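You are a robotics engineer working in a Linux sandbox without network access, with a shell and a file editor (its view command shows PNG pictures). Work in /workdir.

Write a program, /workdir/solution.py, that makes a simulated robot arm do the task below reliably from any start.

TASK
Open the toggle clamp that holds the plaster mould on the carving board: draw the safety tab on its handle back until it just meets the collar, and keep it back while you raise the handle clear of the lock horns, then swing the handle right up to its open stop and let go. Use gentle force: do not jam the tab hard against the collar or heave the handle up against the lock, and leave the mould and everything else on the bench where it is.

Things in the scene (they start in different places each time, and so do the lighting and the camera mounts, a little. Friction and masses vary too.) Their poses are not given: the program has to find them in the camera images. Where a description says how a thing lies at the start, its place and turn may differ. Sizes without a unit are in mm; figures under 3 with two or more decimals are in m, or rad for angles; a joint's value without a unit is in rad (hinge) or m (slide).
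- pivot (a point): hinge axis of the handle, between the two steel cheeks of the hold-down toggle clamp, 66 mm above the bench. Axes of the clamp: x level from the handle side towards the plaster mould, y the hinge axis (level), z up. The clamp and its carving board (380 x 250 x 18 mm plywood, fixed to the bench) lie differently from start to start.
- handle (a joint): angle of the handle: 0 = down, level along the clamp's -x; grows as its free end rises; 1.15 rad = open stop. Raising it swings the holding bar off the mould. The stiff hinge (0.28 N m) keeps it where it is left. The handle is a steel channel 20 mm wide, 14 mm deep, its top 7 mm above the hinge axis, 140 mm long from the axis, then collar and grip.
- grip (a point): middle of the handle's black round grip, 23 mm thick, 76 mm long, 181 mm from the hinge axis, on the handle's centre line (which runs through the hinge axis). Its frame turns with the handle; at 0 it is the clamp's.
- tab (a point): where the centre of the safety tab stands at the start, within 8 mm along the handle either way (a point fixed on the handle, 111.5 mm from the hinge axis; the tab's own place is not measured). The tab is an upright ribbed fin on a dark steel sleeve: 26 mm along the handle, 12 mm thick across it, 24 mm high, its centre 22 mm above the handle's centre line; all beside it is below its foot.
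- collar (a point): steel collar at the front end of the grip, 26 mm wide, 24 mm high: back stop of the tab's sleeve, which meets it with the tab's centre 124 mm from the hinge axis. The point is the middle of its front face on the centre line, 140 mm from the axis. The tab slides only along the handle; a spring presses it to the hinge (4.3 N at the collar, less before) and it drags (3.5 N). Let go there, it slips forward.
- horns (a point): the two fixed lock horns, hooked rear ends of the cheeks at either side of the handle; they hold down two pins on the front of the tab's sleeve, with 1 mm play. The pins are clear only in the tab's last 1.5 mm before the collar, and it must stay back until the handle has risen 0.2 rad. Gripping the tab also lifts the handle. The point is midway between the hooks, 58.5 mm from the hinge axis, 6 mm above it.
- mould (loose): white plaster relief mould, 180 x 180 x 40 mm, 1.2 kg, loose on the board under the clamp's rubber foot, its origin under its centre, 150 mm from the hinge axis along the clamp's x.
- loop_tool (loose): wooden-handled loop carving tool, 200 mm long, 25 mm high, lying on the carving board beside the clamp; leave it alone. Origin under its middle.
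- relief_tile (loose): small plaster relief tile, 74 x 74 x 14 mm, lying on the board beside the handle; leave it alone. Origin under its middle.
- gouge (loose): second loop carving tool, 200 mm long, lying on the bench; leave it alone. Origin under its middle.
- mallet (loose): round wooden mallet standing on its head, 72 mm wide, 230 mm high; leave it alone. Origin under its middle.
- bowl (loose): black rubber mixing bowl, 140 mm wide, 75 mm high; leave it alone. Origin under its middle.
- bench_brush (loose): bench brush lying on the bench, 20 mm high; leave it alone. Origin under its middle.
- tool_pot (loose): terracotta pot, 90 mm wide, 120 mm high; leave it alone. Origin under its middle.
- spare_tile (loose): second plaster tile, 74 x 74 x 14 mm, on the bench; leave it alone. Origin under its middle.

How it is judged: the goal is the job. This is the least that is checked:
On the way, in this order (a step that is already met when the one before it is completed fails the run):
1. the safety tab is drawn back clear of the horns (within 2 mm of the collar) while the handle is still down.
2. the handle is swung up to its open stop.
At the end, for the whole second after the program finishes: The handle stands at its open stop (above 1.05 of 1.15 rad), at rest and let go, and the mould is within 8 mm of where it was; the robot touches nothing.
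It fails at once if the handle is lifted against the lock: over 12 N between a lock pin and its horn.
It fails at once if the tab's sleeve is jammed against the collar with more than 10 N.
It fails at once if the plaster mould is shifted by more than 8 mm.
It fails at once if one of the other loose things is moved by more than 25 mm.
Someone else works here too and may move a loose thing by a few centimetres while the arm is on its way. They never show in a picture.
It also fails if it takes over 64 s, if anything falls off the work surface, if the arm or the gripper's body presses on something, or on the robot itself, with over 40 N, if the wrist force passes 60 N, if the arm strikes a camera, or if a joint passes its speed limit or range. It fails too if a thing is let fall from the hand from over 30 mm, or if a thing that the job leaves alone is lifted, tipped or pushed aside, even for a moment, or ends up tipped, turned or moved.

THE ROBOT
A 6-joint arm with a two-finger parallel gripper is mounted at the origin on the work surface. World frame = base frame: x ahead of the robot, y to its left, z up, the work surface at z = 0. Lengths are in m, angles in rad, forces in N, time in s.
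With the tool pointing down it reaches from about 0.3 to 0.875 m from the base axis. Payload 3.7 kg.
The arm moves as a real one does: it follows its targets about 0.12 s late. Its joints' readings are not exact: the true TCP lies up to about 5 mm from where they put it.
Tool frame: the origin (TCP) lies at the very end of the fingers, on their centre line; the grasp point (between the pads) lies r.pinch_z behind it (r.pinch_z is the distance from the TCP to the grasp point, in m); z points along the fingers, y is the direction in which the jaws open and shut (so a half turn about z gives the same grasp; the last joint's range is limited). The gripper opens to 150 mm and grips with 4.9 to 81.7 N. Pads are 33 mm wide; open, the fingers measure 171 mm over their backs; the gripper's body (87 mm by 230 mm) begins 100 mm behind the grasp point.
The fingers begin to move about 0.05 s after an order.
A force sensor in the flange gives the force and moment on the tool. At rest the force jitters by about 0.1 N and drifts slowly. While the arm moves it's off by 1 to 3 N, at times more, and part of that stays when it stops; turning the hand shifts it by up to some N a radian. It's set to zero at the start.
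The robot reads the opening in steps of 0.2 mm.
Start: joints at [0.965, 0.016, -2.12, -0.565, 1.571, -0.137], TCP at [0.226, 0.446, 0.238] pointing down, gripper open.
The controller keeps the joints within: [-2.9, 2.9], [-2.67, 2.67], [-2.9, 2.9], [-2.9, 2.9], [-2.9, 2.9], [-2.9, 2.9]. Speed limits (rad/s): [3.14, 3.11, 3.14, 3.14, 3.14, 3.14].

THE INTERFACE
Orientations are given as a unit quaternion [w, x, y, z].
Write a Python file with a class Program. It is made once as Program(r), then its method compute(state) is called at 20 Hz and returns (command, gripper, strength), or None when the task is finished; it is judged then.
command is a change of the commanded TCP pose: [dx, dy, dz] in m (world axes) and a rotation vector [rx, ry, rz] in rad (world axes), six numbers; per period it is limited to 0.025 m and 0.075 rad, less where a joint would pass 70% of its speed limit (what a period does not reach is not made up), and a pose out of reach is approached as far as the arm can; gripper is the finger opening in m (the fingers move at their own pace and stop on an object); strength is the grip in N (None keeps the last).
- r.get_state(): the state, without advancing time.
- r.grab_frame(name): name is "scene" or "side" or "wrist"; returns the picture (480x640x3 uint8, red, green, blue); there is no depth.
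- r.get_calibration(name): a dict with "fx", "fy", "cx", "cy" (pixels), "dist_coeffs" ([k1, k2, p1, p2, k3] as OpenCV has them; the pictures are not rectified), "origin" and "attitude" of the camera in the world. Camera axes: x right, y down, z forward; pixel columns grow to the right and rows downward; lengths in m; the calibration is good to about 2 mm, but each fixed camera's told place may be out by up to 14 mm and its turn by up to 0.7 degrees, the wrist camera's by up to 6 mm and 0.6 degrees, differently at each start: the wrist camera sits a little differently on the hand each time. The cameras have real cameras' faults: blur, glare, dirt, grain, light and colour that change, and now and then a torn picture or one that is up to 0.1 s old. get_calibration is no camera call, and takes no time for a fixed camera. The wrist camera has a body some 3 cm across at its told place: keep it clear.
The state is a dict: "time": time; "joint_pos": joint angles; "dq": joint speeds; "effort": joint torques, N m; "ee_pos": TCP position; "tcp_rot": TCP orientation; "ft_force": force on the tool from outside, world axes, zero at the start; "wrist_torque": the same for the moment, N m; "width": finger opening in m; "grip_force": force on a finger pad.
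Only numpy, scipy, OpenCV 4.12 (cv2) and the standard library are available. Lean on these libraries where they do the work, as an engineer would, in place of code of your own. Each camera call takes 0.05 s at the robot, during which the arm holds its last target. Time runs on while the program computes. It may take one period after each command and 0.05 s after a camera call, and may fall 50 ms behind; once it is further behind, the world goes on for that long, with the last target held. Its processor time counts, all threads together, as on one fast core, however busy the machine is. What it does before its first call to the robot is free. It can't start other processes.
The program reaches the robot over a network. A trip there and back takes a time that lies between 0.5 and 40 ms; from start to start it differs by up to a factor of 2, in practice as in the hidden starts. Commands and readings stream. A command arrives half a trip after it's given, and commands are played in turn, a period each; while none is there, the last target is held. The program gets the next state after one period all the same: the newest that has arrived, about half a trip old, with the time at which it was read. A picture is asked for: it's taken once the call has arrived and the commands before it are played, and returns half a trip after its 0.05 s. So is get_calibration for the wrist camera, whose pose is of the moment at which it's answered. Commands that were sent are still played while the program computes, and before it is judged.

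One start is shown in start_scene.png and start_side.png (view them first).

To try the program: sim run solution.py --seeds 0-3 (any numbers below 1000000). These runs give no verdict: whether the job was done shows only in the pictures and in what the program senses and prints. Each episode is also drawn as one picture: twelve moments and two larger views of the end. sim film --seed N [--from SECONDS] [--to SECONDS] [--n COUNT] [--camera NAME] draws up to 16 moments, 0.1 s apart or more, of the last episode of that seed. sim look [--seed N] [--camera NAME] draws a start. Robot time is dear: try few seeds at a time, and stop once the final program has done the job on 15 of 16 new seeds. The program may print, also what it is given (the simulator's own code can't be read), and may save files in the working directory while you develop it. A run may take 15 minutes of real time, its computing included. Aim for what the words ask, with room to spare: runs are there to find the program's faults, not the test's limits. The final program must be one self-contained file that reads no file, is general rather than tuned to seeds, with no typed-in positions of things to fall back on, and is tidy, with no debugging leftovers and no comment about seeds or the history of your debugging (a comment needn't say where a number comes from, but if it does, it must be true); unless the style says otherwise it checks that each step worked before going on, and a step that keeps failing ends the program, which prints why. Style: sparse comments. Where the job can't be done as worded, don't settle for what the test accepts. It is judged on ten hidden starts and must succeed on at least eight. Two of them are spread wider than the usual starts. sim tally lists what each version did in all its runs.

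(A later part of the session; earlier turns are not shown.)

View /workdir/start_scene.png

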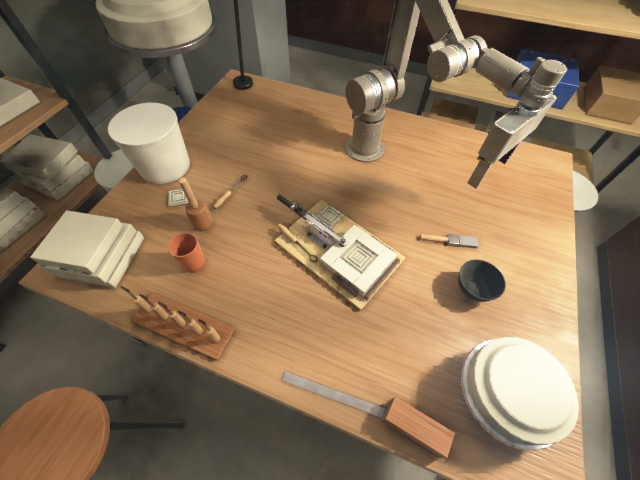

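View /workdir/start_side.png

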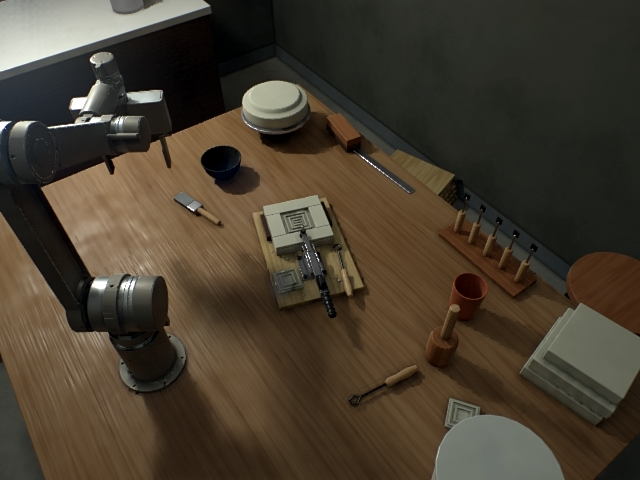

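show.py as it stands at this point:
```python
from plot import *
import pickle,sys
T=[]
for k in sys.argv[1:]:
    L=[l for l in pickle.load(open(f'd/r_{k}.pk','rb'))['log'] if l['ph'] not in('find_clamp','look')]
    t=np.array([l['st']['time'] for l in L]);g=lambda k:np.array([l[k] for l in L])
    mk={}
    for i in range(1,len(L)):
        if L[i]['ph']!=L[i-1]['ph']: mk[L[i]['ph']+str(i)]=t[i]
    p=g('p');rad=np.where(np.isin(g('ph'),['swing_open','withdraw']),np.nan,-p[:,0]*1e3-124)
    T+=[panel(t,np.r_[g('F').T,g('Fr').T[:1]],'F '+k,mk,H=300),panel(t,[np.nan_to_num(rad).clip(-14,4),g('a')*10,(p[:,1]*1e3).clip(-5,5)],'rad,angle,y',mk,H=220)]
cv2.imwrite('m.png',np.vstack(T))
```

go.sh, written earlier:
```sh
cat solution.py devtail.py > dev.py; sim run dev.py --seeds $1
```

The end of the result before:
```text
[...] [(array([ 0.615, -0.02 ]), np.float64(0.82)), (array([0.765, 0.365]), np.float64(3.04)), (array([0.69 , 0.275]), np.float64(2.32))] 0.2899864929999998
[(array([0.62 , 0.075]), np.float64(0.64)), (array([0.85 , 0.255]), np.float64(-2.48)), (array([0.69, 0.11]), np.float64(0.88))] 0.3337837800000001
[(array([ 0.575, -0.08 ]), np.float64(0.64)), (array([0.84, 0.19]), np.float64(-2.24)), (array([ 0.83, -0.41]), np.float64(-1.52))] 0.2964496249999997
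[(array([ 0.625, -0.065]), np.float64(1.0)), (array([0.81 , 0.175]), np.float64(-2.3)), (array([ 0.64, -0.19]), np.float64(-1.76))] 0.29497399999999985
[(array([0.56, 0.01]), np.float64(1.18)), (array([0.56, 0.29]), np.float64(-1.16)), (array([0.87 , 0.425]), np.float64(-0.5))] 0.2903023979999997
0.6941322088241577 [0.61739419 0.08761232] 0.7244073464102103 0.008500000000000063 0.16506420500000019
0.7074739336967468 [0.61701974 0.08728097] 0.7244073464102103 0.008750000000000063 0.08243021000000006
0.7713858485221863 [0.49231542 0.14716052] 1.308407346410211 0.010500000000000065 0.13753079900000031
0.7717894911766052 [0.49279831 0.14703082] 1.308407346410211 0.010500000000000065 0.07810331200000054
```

```bash
cd /workdir; bash go.sh 0-1; python3 show.py 1101816 1108478
```

View /workdir/m.png

```text
seed 0: ran (31.27 s, 0.41 s of it while the program computed)
  peaks (forces smoothed over 0.04 s; joint_speed as a share of its limit): {'wrist_N': 14.3, 'joint_speed': 0.35}
  printed:
    Tab at the collar after 8.8 mm (seen gap 8.5 mm)
    Trying again: no hold on the grip (opening 0.5 mm)
    Stopped: no hold on the grip (opening 0.5 mm)
    id 1101816 [0.6167 0.0885 0.0688] 0.726
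seed 1: ran (31.52 s, 0.44 s of it while the program computed)
  peaks (forces smoothed over 0.04 s; joint_speed as a share of its limit): {'wrist_N': 14.6, 'joint_speed': 0.23}
  printed:
    Tab at the collar after 10.5 mm (seen gap 10.5 mm)
    Trying again: no hold on the grip (opening 0.5 mm)
    Stopped: no hold on the grip (opening 0.5 mm)
    id 1108478 [0.4962 0.1465 0.0685] 1.312
seed 0 drawn, picture: /workdir/pics/film_16_0.png
seed 1 drawn, picture: /workdir/pics/film_16_1.png
2 run
```

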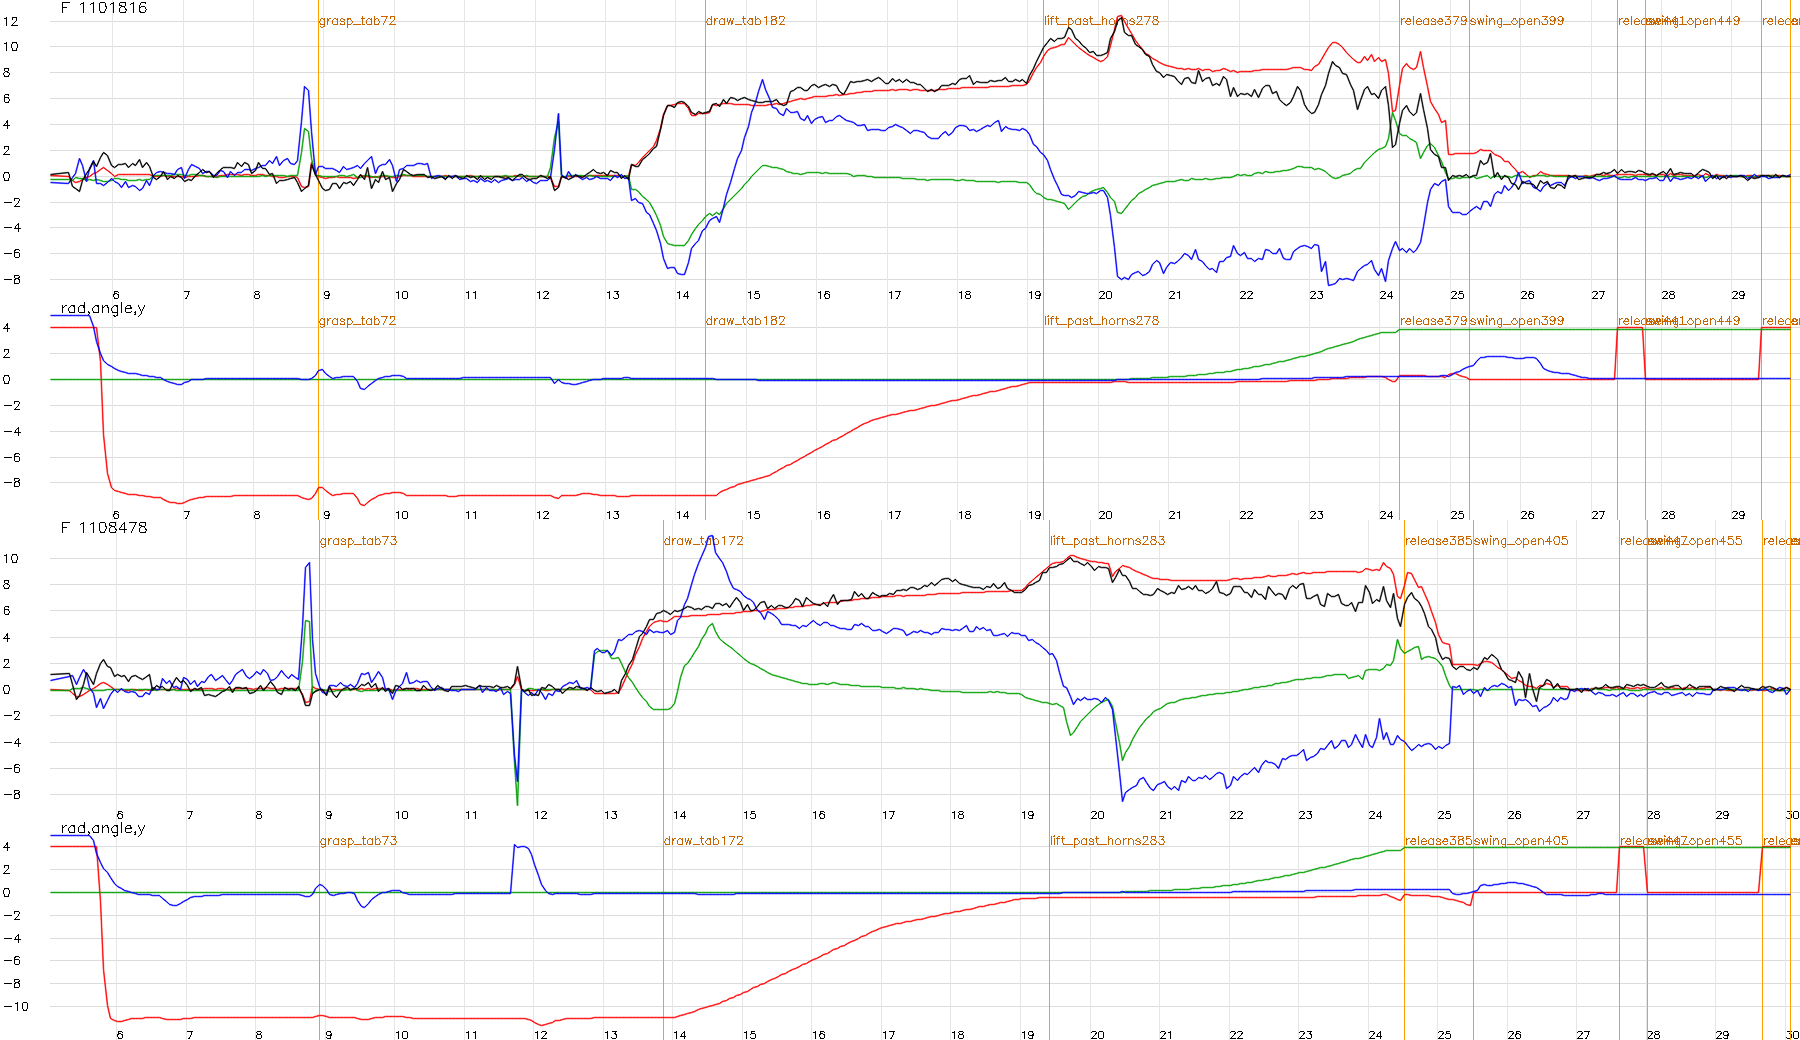

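```bash
cd /workdir; sim film --seed 0 --from 24 --to 29 --n 12 --camera wrist
```

View /workdir/pics/film_16_0.png

```text
picture: /workdir/pics/part_0_0.png
```

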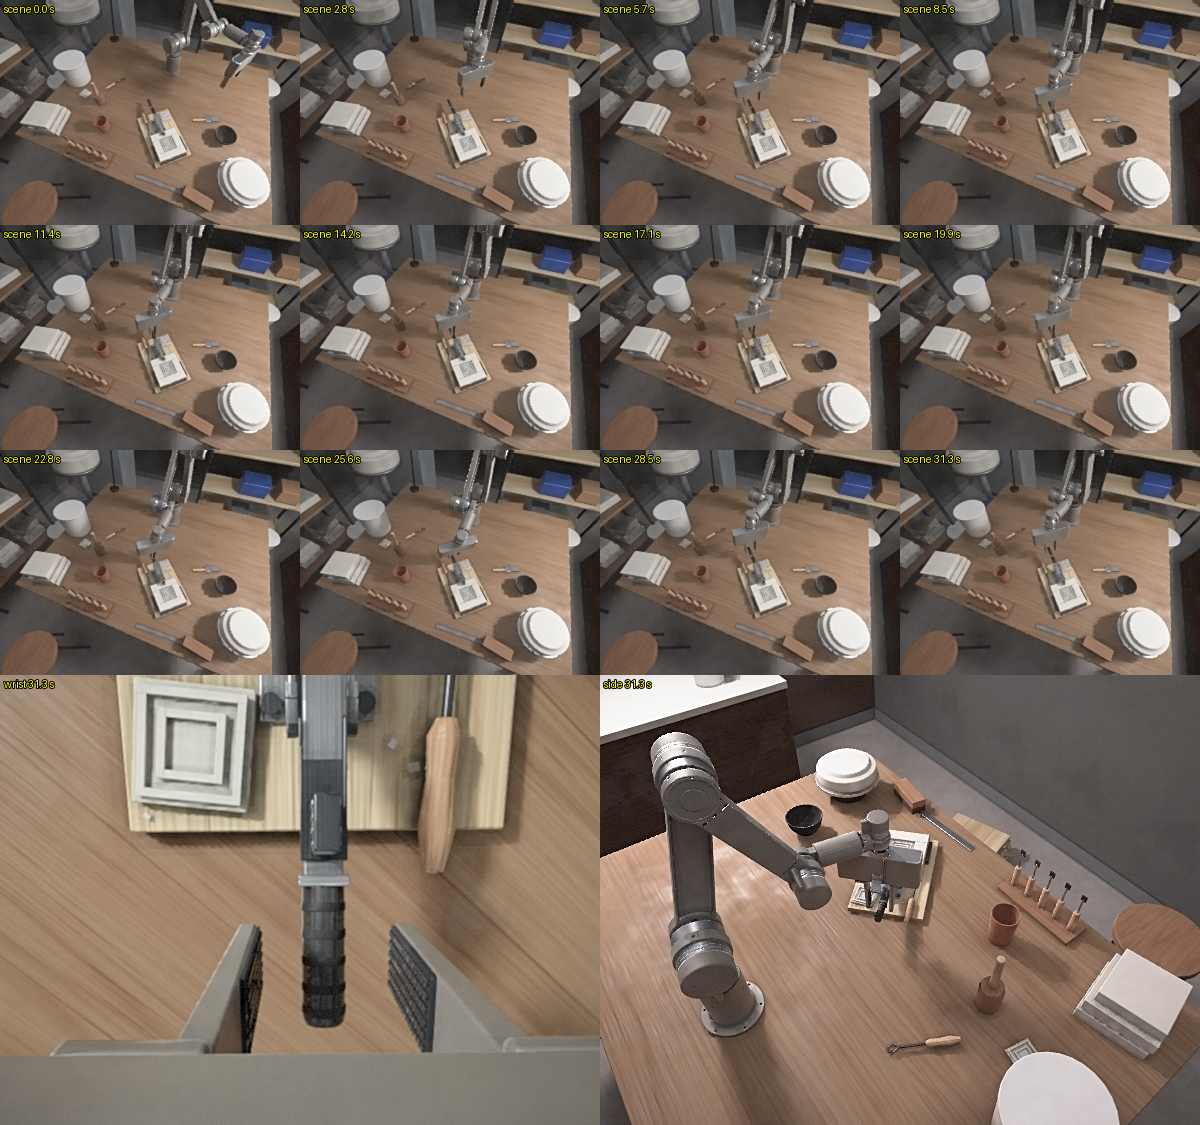

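View /workdir/pics/part_0_0.png

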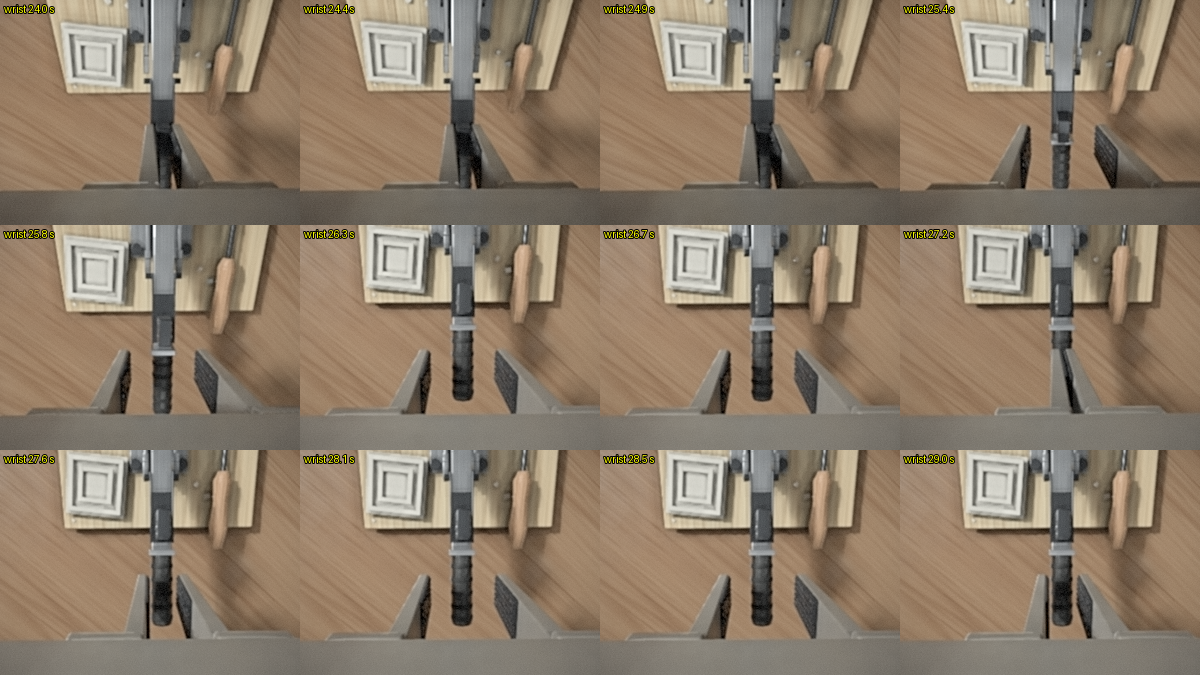

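```bash
cd /workdir; sim film --seed 1 --from 24.7 --to 26.2 --n 16 --camera wrist; python3 -c "
import pickle,numpy as np
np.set_printoptions(precision=2,suppress=True)
for k in (1101816,1108478):
  for l in pickle.load(open(f'd/r_{k}.pk','rb'))['log']:
    if 23.9<l['st']['time']<25.6: print(round(l['st']['time'],2),l['sub'],l['tcp']*1e3,l['err']*1e3,l['F'],l['Fr'],round(l['st']['width']*1e3,1))
"
```

View /workdir/pics/part_1_0.png

```text
picture: /workdir/pics/part_1_1.png
23.93 lift_past_horns [-111.22    0.23   57.78] [-0.43 -1.68  2.75] [ 8.91  1.87 -7.22] [ 6.42  2.43 -7.23] 11.9
23.98 lift_past_horns [-110.78    0.24   58.66] [-0.39 -1.62  2.74] [ 9.15  2.06 -7.67] [ 6.04  2.86 -7.69] 11.9
24.02 lift_past_horns [-110.31    0.24   59.55] [-0.37 -1.55  2.72] [ 8.88  2.18 -7.12] [ 6.62  3.22 -7.13] 11.9
24.07 press [-109.85    0.25   60.43] [-0.45 -1.48  1.72] [ 9.03  2.27 -8.12] [ 6.95  3.12 -8.12] 11.9
24.12 press [-109.37    0.24   61.31] [-0.58 -1.39  0.68] [ 7.91  2.95 -6.54] [ 5.44  3.63 -6.51] 11.9
24.18 press [-108.97    0.21   61.98] [-0.73 -1.2  -0.19] [ 5.02  4.94 -5.6 ] [ 2.23  5.55 -5.56] 11.9
24.23 press [-108.83    0.22   62.23] [-0.8  -1.09 -0.57] [ 5.11  4.34 -5.07] [ 2.43  4.35 -5.02] 11.9
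24.27 press [-108.82    0.24   62.28] [-0.7  -0.87 -0.8 ] [ 6.98  3.31 -5.74] [ 4.05  3.49 -5.76] 11.9
24.32 press [-108.83    0.24   62.29] [-0.61 -0.65 -0.94] [ 8.37  3.11 -5.56] [ 5.12  3.17 -5.58] 11.9
24.38 press [-108.83    0.24   62.3 ] [-0.54 -0.42 -1.11] [ 8.72  3.18 -5.94] [ 5.48  3.29 -5.96] 11.9
24.43 press [-108.82    0.24   62.31] [-0.47 -0.21 -1.26] [ 8.4   2.95 -5.58] [ 5.03  2.91 -5.59] 11.9
24.48 press [-108.8     0.25   62.33] [-0.4  -0.   -1.43] [ 8.24  2.79 -5.87] [ 4.68  3.07 -5.88] 11.9
24.52 press [-108.79    0.25   62.36] [-0.33  0.2  -1.59] [ 8.42  2.6  -5.68] [ 4.94  2.9  -5.7 ] 11.9
24.57 press [-108.8     0.27   62.35] [-0.25  0.33 -1.68] [ 9.64  1.4  -5.17] [ 6.42  1.69 -5.18] 11.9
24.62 press [-108.8     0.27   62.34] [-0.17  0.49 -1.74] [ 8.44  1.86 -3.9 ] [ 5.19  1.94 -3.91] 11.9
24.68 press [-108.79    0.26   62.31] [-0.06  0.63 -1.72] [ 6.98  2.41 -2.01] [ 3.67  2.68 -2.02] 11.9
24.73 press [-108.78    0.25   62.29] [ 0.04  0.75 -1.69] [ 5.8   2.54 -1.04] [ 2.08  3.47 -1.05] 11.9
24.77 press [-108.77    0.26   62.28] [ 0.14  0.85 -1.65] [ 5.2   2.23 -0.55] [ 1.64  3.   -0.56] 11.9
24.82 press [-108.77    0.27   62.27] [ 0.23  0.91 -1.62] [ 4.8   1.63 -0.68] [ 1.49  2.22 -0.69] 11.9
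24.88 wait [-108.76    0.28   62.23] [ 0.22  0.9  -1.58] [ 4.17  1.1  -0.43] [ 0.64  1.82 -0.44] 11.9
24.93 wait [-108.73    0.29   62.15] [ 0.15  0.89 -1.53] [ 4.29  0.32 -0.25] [ 0.68  1.07 -0.26] 11.9
24.98 wait [-109.06    0.21   61.93] [ 0.38  0.97 -1.19] [ 1.65 -0.2  -2.34] [-0.34 -0.19 -2.34] 15.7
25.02 wait [-109.27    0.38   61.6 ] [ 0.44  0.8  -0.81] [ 1.71 -0.18 -2.83] [ 0.04 -0.4  -2.84] 22.8
25.07 wait [-109.34    0.51   61.39] [ 0.44  0.67 -0.59] [ 1.74 -0.09 -2.84] [-0.04 -0.02 -2.84] 31.0
25.12 wait [-109.28    0.65   61.29] [ 0.34  0.53 -0.52] [ 1.77 -0.17 -2.84] [ 0.02 -0.15 -2.84] 39.7
25.18 wait [-109.18    0.79   61.25] [ 0.23  0.39 -0.52] [ 1.76 -0.13 -2.93] [-0.01  0.03 -2.93] 48.6
25.23 wait [-109.08    0.91   61.23] [ 0.14  0.27 -0.54] [ 1.76 -0.08 -3.  ] [ 0.1   0.06 -3.  ] 55.9
25.27 move [-109.      1.02   61.22] [-0.46  0.15 -0.89] [ 1.75 -0.11 -2.74] [-0.13  0.13 -2.74] 58.6
25.32 move [-108.94    1.11   61.2 ] [-1.98  0.03 -1.84] [ 1.78 -0.06 -2.46] [ 0.06  0.59 -2.47] 59.5
25.38 move [-108.97    1.39   60.88] [-4.35 -0.31 -3.02] [ 1.8  -0.21 -2.34] [ 0.07 -0.43 -2.35] 59.7
25.43 move [-108.96    1.67   60.31] [-7.53 -0.66 -4.42] [ 2.09 -0.06 -2.56] [ 1.2   0.07 -2.57] 60.0
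25.48 move [-109.86    1.74   59.75] [-10.44  -0.81  -5.86] [ 1.99 -0.04 -1.94] [ 0.94  0.28 -1.96] 60.0
25.52 move [-112.02    1.77   59.14] [-12.64  -0.93  -7.07] [ 2.    0.06 -1.95] [ 1.09  0.2  -1.98] 60.0
25.57 move [-115.21    1.81   58.45] [-14.23  -1.06  -8.01] [ 2.03 -0.14 -2.31] [ 1.73 -0.8  -2.33] 60.0
23.92 lift_past_horns [-112.94    0.21   53.09] [-0.41 -2.35  5.84] [ 8.98  0.75 -4.4 ] [ 6.61  1.59 -4.39] 11.9
23.97 lift_past_horns [-112.51    0.21   54.03] [-0.4  -2.3   5.78] [ 9.21  1.43 -3.37] [ 7.93  1.87 -3.36] 11.9
24.02 lift_past_horns [-112.06    0.21   54.98] [-0.4  -2.26  5.7 ] [ 9.13  1.56 -4.23] [ 7.4   2.71 -4.21] 11.9
24.07 lift_past_horns [-111.61    0.22   55.89] [-0.4  -2.22  5.65] [ 9.07  1.53 -4.42] [ 6.57  2.54 -4.4 ] 11.9
24.12 lift_past_horns [-111.17    0.23   56.79] [-0.39 -2.18  5.63] [ 9.12  1.5  -3.61] [ 6.89  1.91 -3.6 ] 11.9
24.17 lift_past_horns [-110.73    0.23   57.68] [-0.37 -2.14  5.6 ] [ 9.04  1.48 -2.19] [ 6.68  2.89 -2.17] 11.9
24.22 lift_past_horns [-110.28    0.23   58.58] [-0.34 -2.09  5.57] [ 9.71  1.58 -3.8 ] [ 7.85  2.49 -3.79] 11.9
24.27 lift_past_horns [-109.77    0.24   59.53] [-0.33 -2.03  5.46] [ 9.38  1.93 -3.29] [ 6.77  2.61 -3.28] 11.9
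24.32 press [-109.28    0.24   60.45] [-0.42 -1.98  4.4 ] [ 9.21  1.87 -4.13] [ 6.28  2.1  -4.1 ] 11.9
24.37 press [-108.79    0.24   61.34] [-0.52 -1.91  3.35] [ 8.78  2.21 -4.15] [ 7.32  2.91 -4.12] 11.9
24.42 press [-108.38    0.22   62.05] [-0.63 -1.77  2.46] [ 7.08  3.8  -3.47] [ 5.43  4.47 -3.42] 11.9
24.47 press [-108.18    0.23   62.39] [-0.68 -1.69  2.01] [ 6.97  3.12 -3.77] [ 4.83  3.8  -3.71] 11.9
24.52 press [-108.12    0.24   62.51] [-0.58 -1.49  1.74] [ 7.96  2.73 -3.94] [ 6.51  3.14 -3.94] 11.9
24.57 press [-108.06    0.23   62.63] [-0.43 -1.26  1.46] [ 8.89  2.91 -4.26] [ 7.03  3.34 -4.25] 11.9
24.62 press [-107.97    0.23   62.78] [-0.29 -1.02  1.15] [ 8.87  3.06 -4.66] [ 7.36  3.26 -4.65] 11.9
24.67 press [-107.91    0.23   62.86] [-0.15 -0.78  0.9 ] [ 8.36  3.21 -4.45] [ 6.94  3.28 -4.44] 11.9
24.72 press [-107.88    0.22   62.9 ] [ 0.01 -0.55  0.71] [ 7.8   3.29 -4.18] [ 6.67  3.55 -4.18] 11.9
24.77 press [-107.87    0.24   62.92] [ 0.17 -0.36  0.56] [ 7.86  2.26 -4.33] [ 6.32  2.24 -4.33] 11.9
24.82 press [-107.84    0.24   62.97] [ 0.31 -0.15  0.39] [ 7.29  2.42 -4.18] [ 5.77  2.61 -4.18] 11.9
24.87 press [-107.79    0.23   63.04] [0.46 0.06 0.18] [ 6.62  2.54 -4.1 ] [ 4.81  2.48 -4.1 ] 11.9
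24.92 press [-107.72    0.23   63.14] [ 0.58  0.26 -0.06] [ 5.91  2.48 -4.16] [ 4.57  2.32 -4.15] 11.9
24.97 press [-107.65    0.23   63.23] [ 0.68  0.46 -0.31] [ 5.11  2.34 -4.57] [ 3.98  1.93 -4.57] 11.9
25.02 press [-107.6     0.24   63.31] [ 0.75  0.63 -0.53] [ 4.22  2.15 -4.3 ] [ 2.89  1.38 -4.3 ] 11.9
25.07 press [-107.54    0.24   63.35] [ 0.8   0.8  -0.72] [ 3.62  1.73 -4.47] [ 2.31  0.92 -4.46] 11.9
25.12 wait [-107.41    0.25   63.38] [ 0.68  0.79 -0.79] [ 3.52  1.05 -4.23] [ 2.42  0.13 -4.23] 11.9
25.17 wait [-107.28    0.26   63.38] [ 0.57  0.77 -0.84] [ 3.44  0.3  -4.07] [ 2.36 -0.56 -4.06] 11.9
25.22 wait [-107.15   -0.09   63.7 ] [ 0.56  1.12 -1.19] [1.94 0.01 0.27] [ 1.79 -0.34  0.27] 15.7
25.27 wait [-106.98   -0.22   63.9 ] [ 0.49  1.26 -1.44] [1.94 0.01 0.2 ] [ 1.56 -0.49  0.21] 22.8
25.32 wait [-106.9    -0.21   63.96] [ 0.44  1.25 -1.52] [1.91 0.01 0.29] [ 1.76 -0.58  0.29] 31.0
25.37 wait [-106.77   -0.15   63.92] [ 0.3   1.18 -1.54] [ 1.93  0.01 -0.33] [ 1.79 -0.29 -0.33] 39.7
25.42 wait [-106.65   -0.09   63.88] [ 0.18  1.13 -1.55] [ 1.91  0.01 -0.1 ] [ 1.51  0.06 -0.1 ] 48.6
25.47 wait [-106.57   -0.04   63.85] [ 0.09  1.08 -1.55] [ 1.91  0.01 -0.02] [ 1.48 -0.21 -0.01] 55.9
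25.52 move [-106.53    0.06   63.77] [-0.5   0.97 -1.85] [ 1.89  0.   -0.3 ] [ 1.71 -0.21 -0.3 ] 58.6
25.57 move [-106.52    0.19   63.68] [-2.04  0.81 -2.76] [ 1.84 -0.03 -0.06] [ 1.55 -0.46 -0.06] 59.5
```

```text
The path /workdir/pics/part_1_0.png does not exist. Please provide a valid path.
```

```bash
cd /workdir; python3 -c "
import cv2,numpy as np
i=cv2.imread('pics/part_1_1.png');cv2.imwrite('m.png',cv2.resize(np.clip(i*2.,0,255).astype(np.uint8),None,fx=1.5,fy=1.5))"
```

View /workdir/m.png

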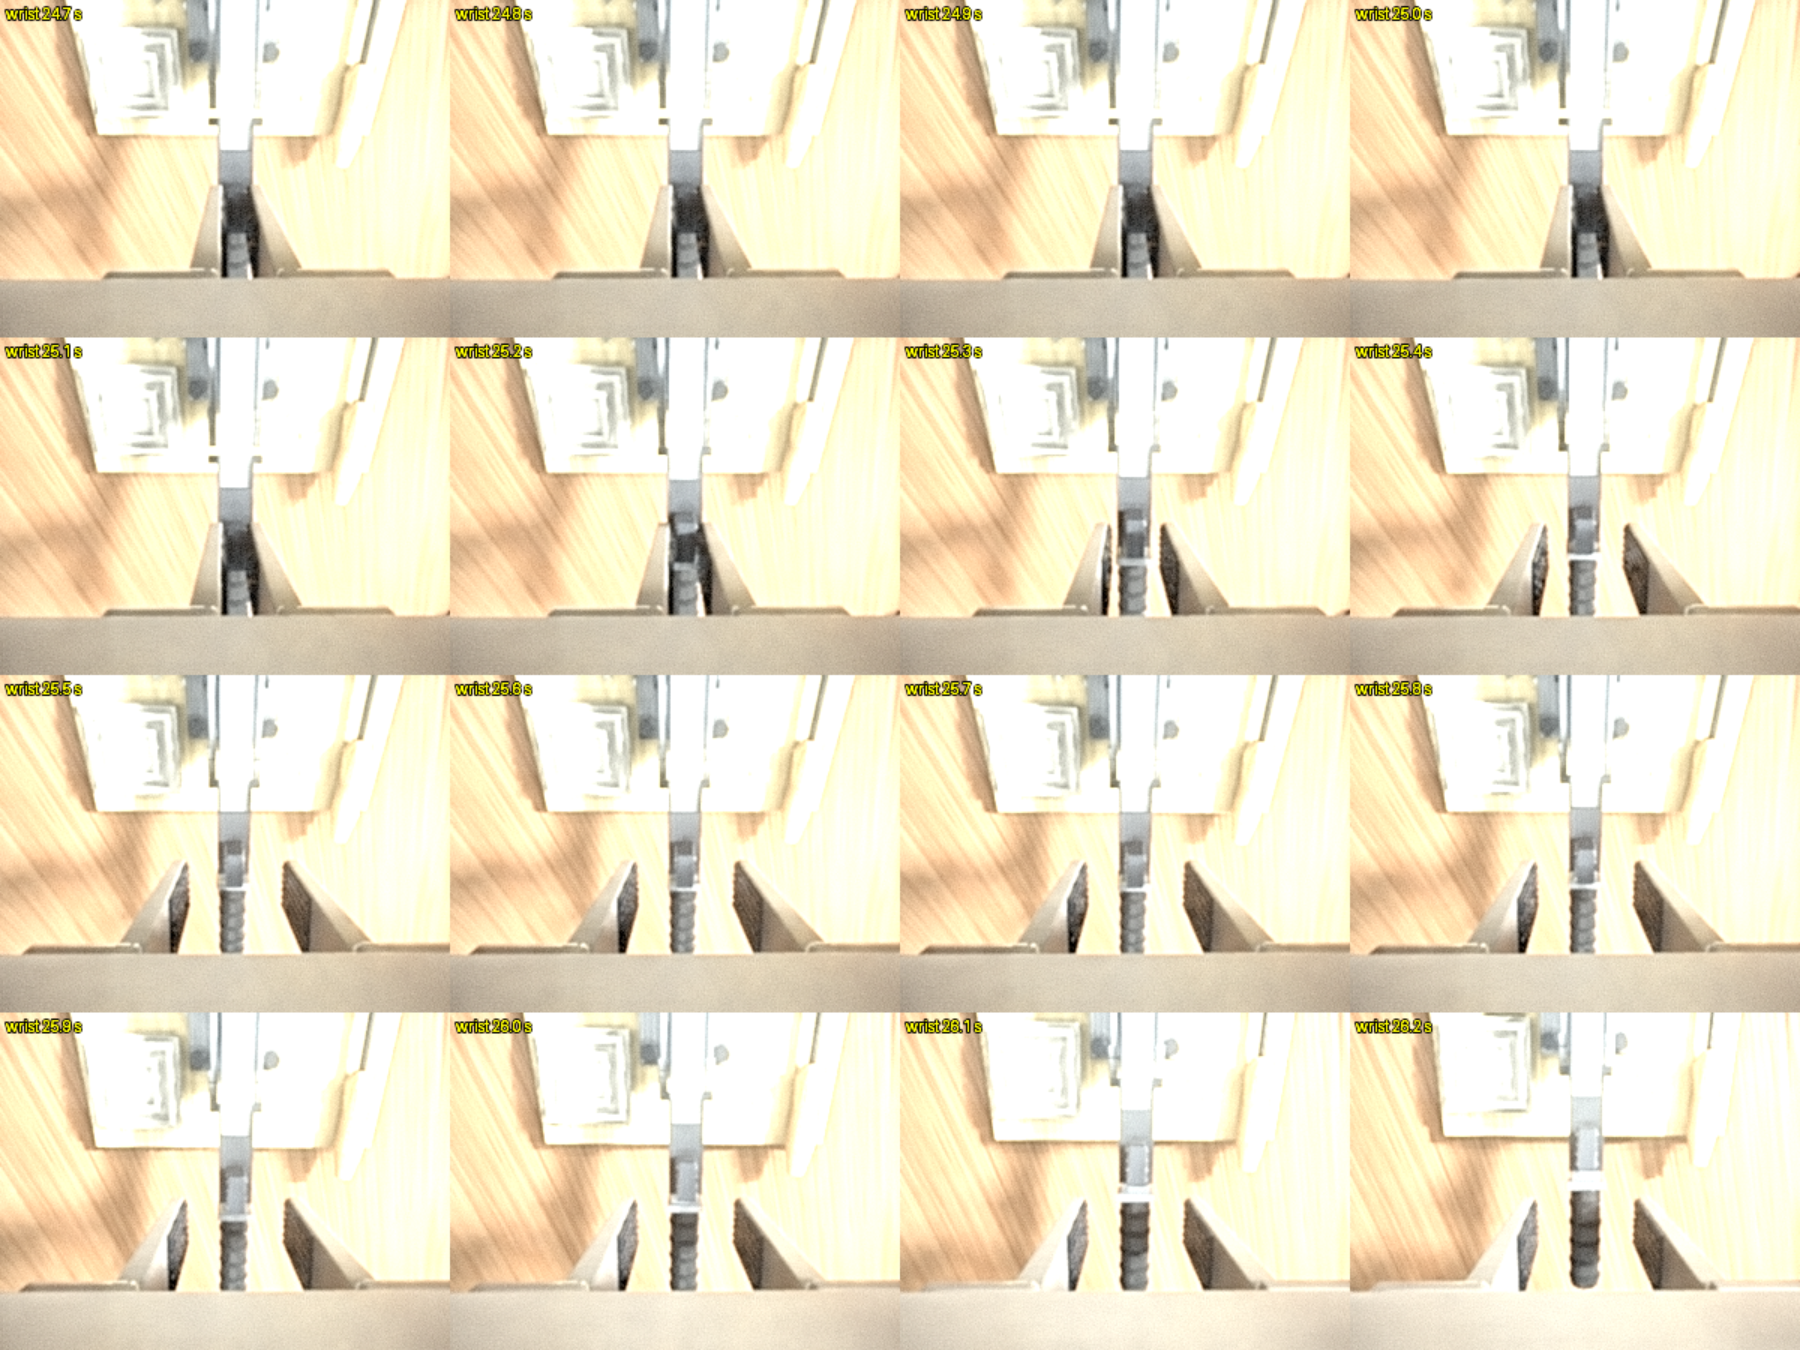

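```bash
cd /workdir; cat > ik.py <<'E'
import numpy as np,pickle,glob
from scipy.spatial.transform import Rotation as Rot
np.set_printoptions(precision=2,suppress=True,linewidth=200)
UP=np.array([0,0,1.])
def ik(p,tz):
    w=p-.2768*tz;q1=np.arctan2(w[1],w[0])-np.arcsin(.0682/np.hypot(*w[:2]))
    er=np.array([np.cos(q1),np.sin(q1),0]);et=np.cross(UP,er)
    a=np.cross(tz,et)*-1;a/=np.linalg.norm(a)
    if a@er<0:a=-a
    j4=w-.2126*a-.2746*UP;r,z=j4@er,j4[2];d=np.hypot(r,z)
    c=(d*d-.4156**2-.3268**2)/(2*.4156*.3268);q3=-np.arccos(np.clip(c,-1,1))
    q2=np.arctan2(r,z)-np.arctan2(.3268*np.sin(-q3),.4156+.3268*np.cos(q3))
    return d,r,z+.2746,q2,q3,np.arctan2(a@er,a[2])-q2+q3,np.arcsin(tz@et)
if __name__=='__main__':
  d=pickle.load(open('d/p1_1101816.pk','rb'))
  for _,_,s in d['w']: print(np.array(ik(s['ee_pos'],Rot.from_quat(s['tcp_rot'],scalar_first=True).apply(UP))),s['joint_pos'],s['wrist_torque'])
  for x,y,yaw in[(.61,.0,1),(.5,-.1,.6),(.5,0,.6),(.5,.15,.6),(.5,.15,1.3),(.44,0,.45),(.44,.2,.45),(.72,-.1,.6),(.72,.15,.6),(.72,.15,1.3),(.78,.2,.45),(.78,-.2,1.5),(.78,.2,1.5)]:
    print(x,y,yaw)
    for phi in(0,.25,.5):
        o=[]
        for th,r in((0,.114),(1.15,.124)):
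            H=Rot.from_euler('ZY',[yaw,th]);o.append(np.array(ik(np.array([x,y,.066])+H.apply([-r,0,.02]),Rot.from_euler('ZY',[yaw,th-phi]).apply(-UP))))
        print('   ',phi,*o)
E
python3 ik.py
```

```text
[ 0.39  0.3   0.53  0.04 -2.05 -0.52  0.  ] [-0.09  0.04 -2.05 -0.52  1.57 -0.79] [-0.01 -0.05 -0.01]
[ 0.3   0.26  0.42  0.18 -2.35 -0.95  0.  ] [-0.16  0.18 -2.35 -0.95  1.57 -0.86] [-0.03 -0.05 -0.01]
[ 0.33  0.3   0.4   0.29 -2.26 -0.98  0.  ] [-0.09  0.29 -2.26 -0.98  1.57 -0.79] [-0.02 -0.07 -0.01]
[ 0.29  0.25  0.42  0.15 -2.39 -0.97  0.  ] [-0.06  0.15 -2.39 -0.97  1.57 -0.76] [-0.05 -0.09 -0.02]
[ 0.34  0.31  0.42  0.27 -2.21 -0.91  0.  ] [-0.2   0.27 -2.21 -0.91  1.57 -0.89] [-0.04 -0.05 -0.01]
[ 0.22  0.2   0.36  0.26 -2.6  -1.48  0.3 ] [-0.34  0.26 -2.6  -1.48  1.87 -1.01] [-0.28  0.23 -0.04]
0.61 0.0 1
    0 [ 0.35  0.34  0.36  0.45 -2.18 -1.06  0.  ] [ 0.66  0.63  0.48  0.85 -0.95  0.76 -0.75]
    0.25 [ 0.33  0.32  0.35  0.47 -2.27 -1.2   0.25] [ 0.6   0.56  0.49  0.65 -1.28  0.32 -0.65]
    0.5 [ 0.31  0.3   0.33  0.51 -2.32 -1.28  0.5 ] [ 0.54  0.5   0.5   0.51 -1.52 -0.03 -0.51]
0.5 -0.1 0.6
    0 [ 0.24  0.22  0.36  0.29 -2.54 -1.25  0.  ] [ 0.61  0.57  0.49  0.69 -1.22  0.71 -0.6 ]
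    0.25 [ 0.2   0.19  0.34  0.36 -2.66 -1.52  0.24] [ 0.55  0.5   0.51  0.49 -1.5   0.35 -0.53]
    0.5 [ 0.17  0.16  0.32  0.49 -2.75 -1.73  0.5 ] [ 0.48  0.42  0.51  0.33 -1.74  0.01 -0.43]
0.5 0 0.6
    0 [ 0.21  0.19  0.36  0.25 -2.61 -1.29  0.  ] [ 0.63  0.59  0.49  0.74 -1.12  0.81 -0.47]
    0.25 [ 0.16  0.15  0.33  0.42 -2.79 -1.76  0.22] [ 0.57  0.51  0.52  0.52 -1.42  0.45 -0.42]
    0.5 [ 0.11  0.11  0.29  0.84 -2.95 -2.39  0.47] [ 0.5   0.43  0.52  0.34 -1.69  0.11 -0.34]
0.5 0.15 0.6
    0 [ 0.22  0.2   0.36  0.26 -2.6  -1.29  0.  ] [ 0.68  0.64  0.49  0.87 -0.85  0.98 -0.28]
    0.25 [ 0.14  0.14  0.31  0.55 -2.84 -2.01  0.15] [ 0.61  0.56  0.52  0.63 -1.21  0.6  -0.25]
    0.5 [ 0.09  0.09  0.25  1.55 -3.07 -3.42  0.35] [ 0.54  0.48  0.53  0.43 -1.53  0.24 -0.21]
0.5 0.15 1.3
    0 [ 0.27  0.25  0.36  0.33 -2.44 -1.2   0.  ] [ 0.58  0.55  0.48  0.63 -1.35  0.57 -0.74]
    0.25 [ 0.25  0.23  0.35  0.35 -2.51 -1.3   0.25] [ 0.52  0.47  0.49  0.46 -1.61  0.19 -0.64]
    0.5 [ 0.23  0.23  0.34  0.39 -2.55 -1.32  0.5 ] [ 0.46  0.41  0.5   0.32 -1.81 -0.13 -0.51]
0.44 0 0.45
    0 [ 0.15  0.12  0.36  0.16 -2.81 -1.4   0.  ] [ 0.59  0.55  0.49  0.63 -1.32  0.74 -0.37]
    0.25 [ 0.08  0.07  0.32  0.95 -3.14 -2.66  0.21] [ 0.53  0.47  0.52  0.42 -1.57  0.43 -0.33]
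    0.5 [ 0.03  0.02  0.29  1.11 -3.14 -2.88  0.46] [ 0.46  0.38  0.53  0.23 -1.82  0.11 -0.28]
0.44 0.2 0.45
    0 [ 0.17  0.15  0.36  0.2  -2.73 -1.36  0.  ] [ 0.65  0.61  0.49  0.79 -1.01  0.92 -0.1 ]
    0.25 [ 0.09  0.09  0.3   1.04 -3.08 -2.8   0.07] [ 0.59  0.53  0.53  0.56 -1.33  0.58 -0.09]
    0.5 [ 0.06  0.04  0.23  2.42 -3.14 -4.47  0.16] [ 0.52  0.44  0.54  0.35 -1.62  0.24 -0.08]
0.72 -0.1 0.6
    0 [ 0.44  0.43  0.36  0.59 -1.89 -0.91  0.  ] [ 0.82  0.8   0.49  1.31 -0.    1.32 -0.58]
    0.25 [ 0.39  0.39  0.33  0.61 -2.05 -1.21  0.22] [ 0.76  0.72  0.51  1.26 -0.    1.09 -0.51]
    0.5 [ 0.36  0.36  0.28  0.69 -2.16 -1.5   0.45] [ 0.69  0.64  0.51  0.88 -0.78  0.44 -0.41]
0.72 0.15 0.6
    0 [ 0.42  0.42  0.36  0.56 -1.94 -0.94  0.  ] [ 0.88  0.85  0.49  1.32 -0.    1.37 -0.34]
    0.25 [ 0.36  0.36  0.31  0.61 -2.15 -1.39  0.15] [ 0.81  0.77  0.52  1.26 -0.    1.17 -0.3 ]
    0.5 [ 0.32  0.32  0.25  0.77 -2.29 -1.88  0.32] [ 0.73  0.68  0.53  1.06 -0.36  0.76 -0.25]
0.72 0.15 1.3
    0 [ 0.48  0.47  0.36  0.66 -1.74 -0.83  0.  ] [ 0.75  0.73  0.47  1.31 -0.    1.18 -0.83]
    0.25 [ 0.46  0.46  0.35  0.66 -1.82 -0.94  0.25] [ 0.69  0.66  0.48  0.94 -0.75  0.49 -0.71]
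    0.5 [ 0.45  0.44  0.32  0.68 -1.87 -1.    0.5 ] [ 0.64  0.61  0.49  0.77 -1.07  0.1  -0.55]
0.78 0.2 0.45
    0 [ 0.49  0.48  0.36  0.66 -1.73 -0.82  0.  ] [ 0.96  0.93  0.49  1.34 -0.    1.37 -0.2 ]
    0.25 [ 0.42  0.42  0.3   0.69 -1.97 -1.32  0.09] [ 0.89  0.85  0.52  1.29 -0.    1.17 -0.18]
    0.5 [ 0.37  0.37  0.23  0.83 -2.11 -1.84  0.19] [ 0.81  0.76  0.53  1.24 -0.    0.96 -0.15]
0.78 -0.2 1.5
    0 [ 0.62  0.62  0.36  0.93 -1.15 -0.51  0.  ] [ 0.58  0.58  0.31  0.94 -1.35 -0.7  -1.15]
    0.25 [ 0.65  0.64  0.38  0.97 -1.01 -0.29  0.22] [ 0.58  0.58  0.35  0.86 -1.35 -0.68 -0.9 ]
    0.5 [ 0.69  0.68  0.39  1.06 -0.8  -0.01  0.42] [ 0.59  0.58  0.39  0.8  -1.32 -0.63 -0.65]
0.78 0.2 1.5
    0 [ 0.57  0.56  0.36  0.81 -1.41 -0.65  0.  ] [ 0.77  0.75  0.45  1.34 -0.    1.04 -0.94]
    0.25 [ 0.56  0.55  0.35  0.81 -1.46 -0.69  0.25] [ 0.72  0.69  0.46  1.07 -0.54  0.46 -0.79]
    0.5 [ 0.55  0.55  0.34  0.83 -1.48 -0.69  0.5 ] [ 0.68  0.65  0.47  0.92 -0.84  0.1  -0.59]
```

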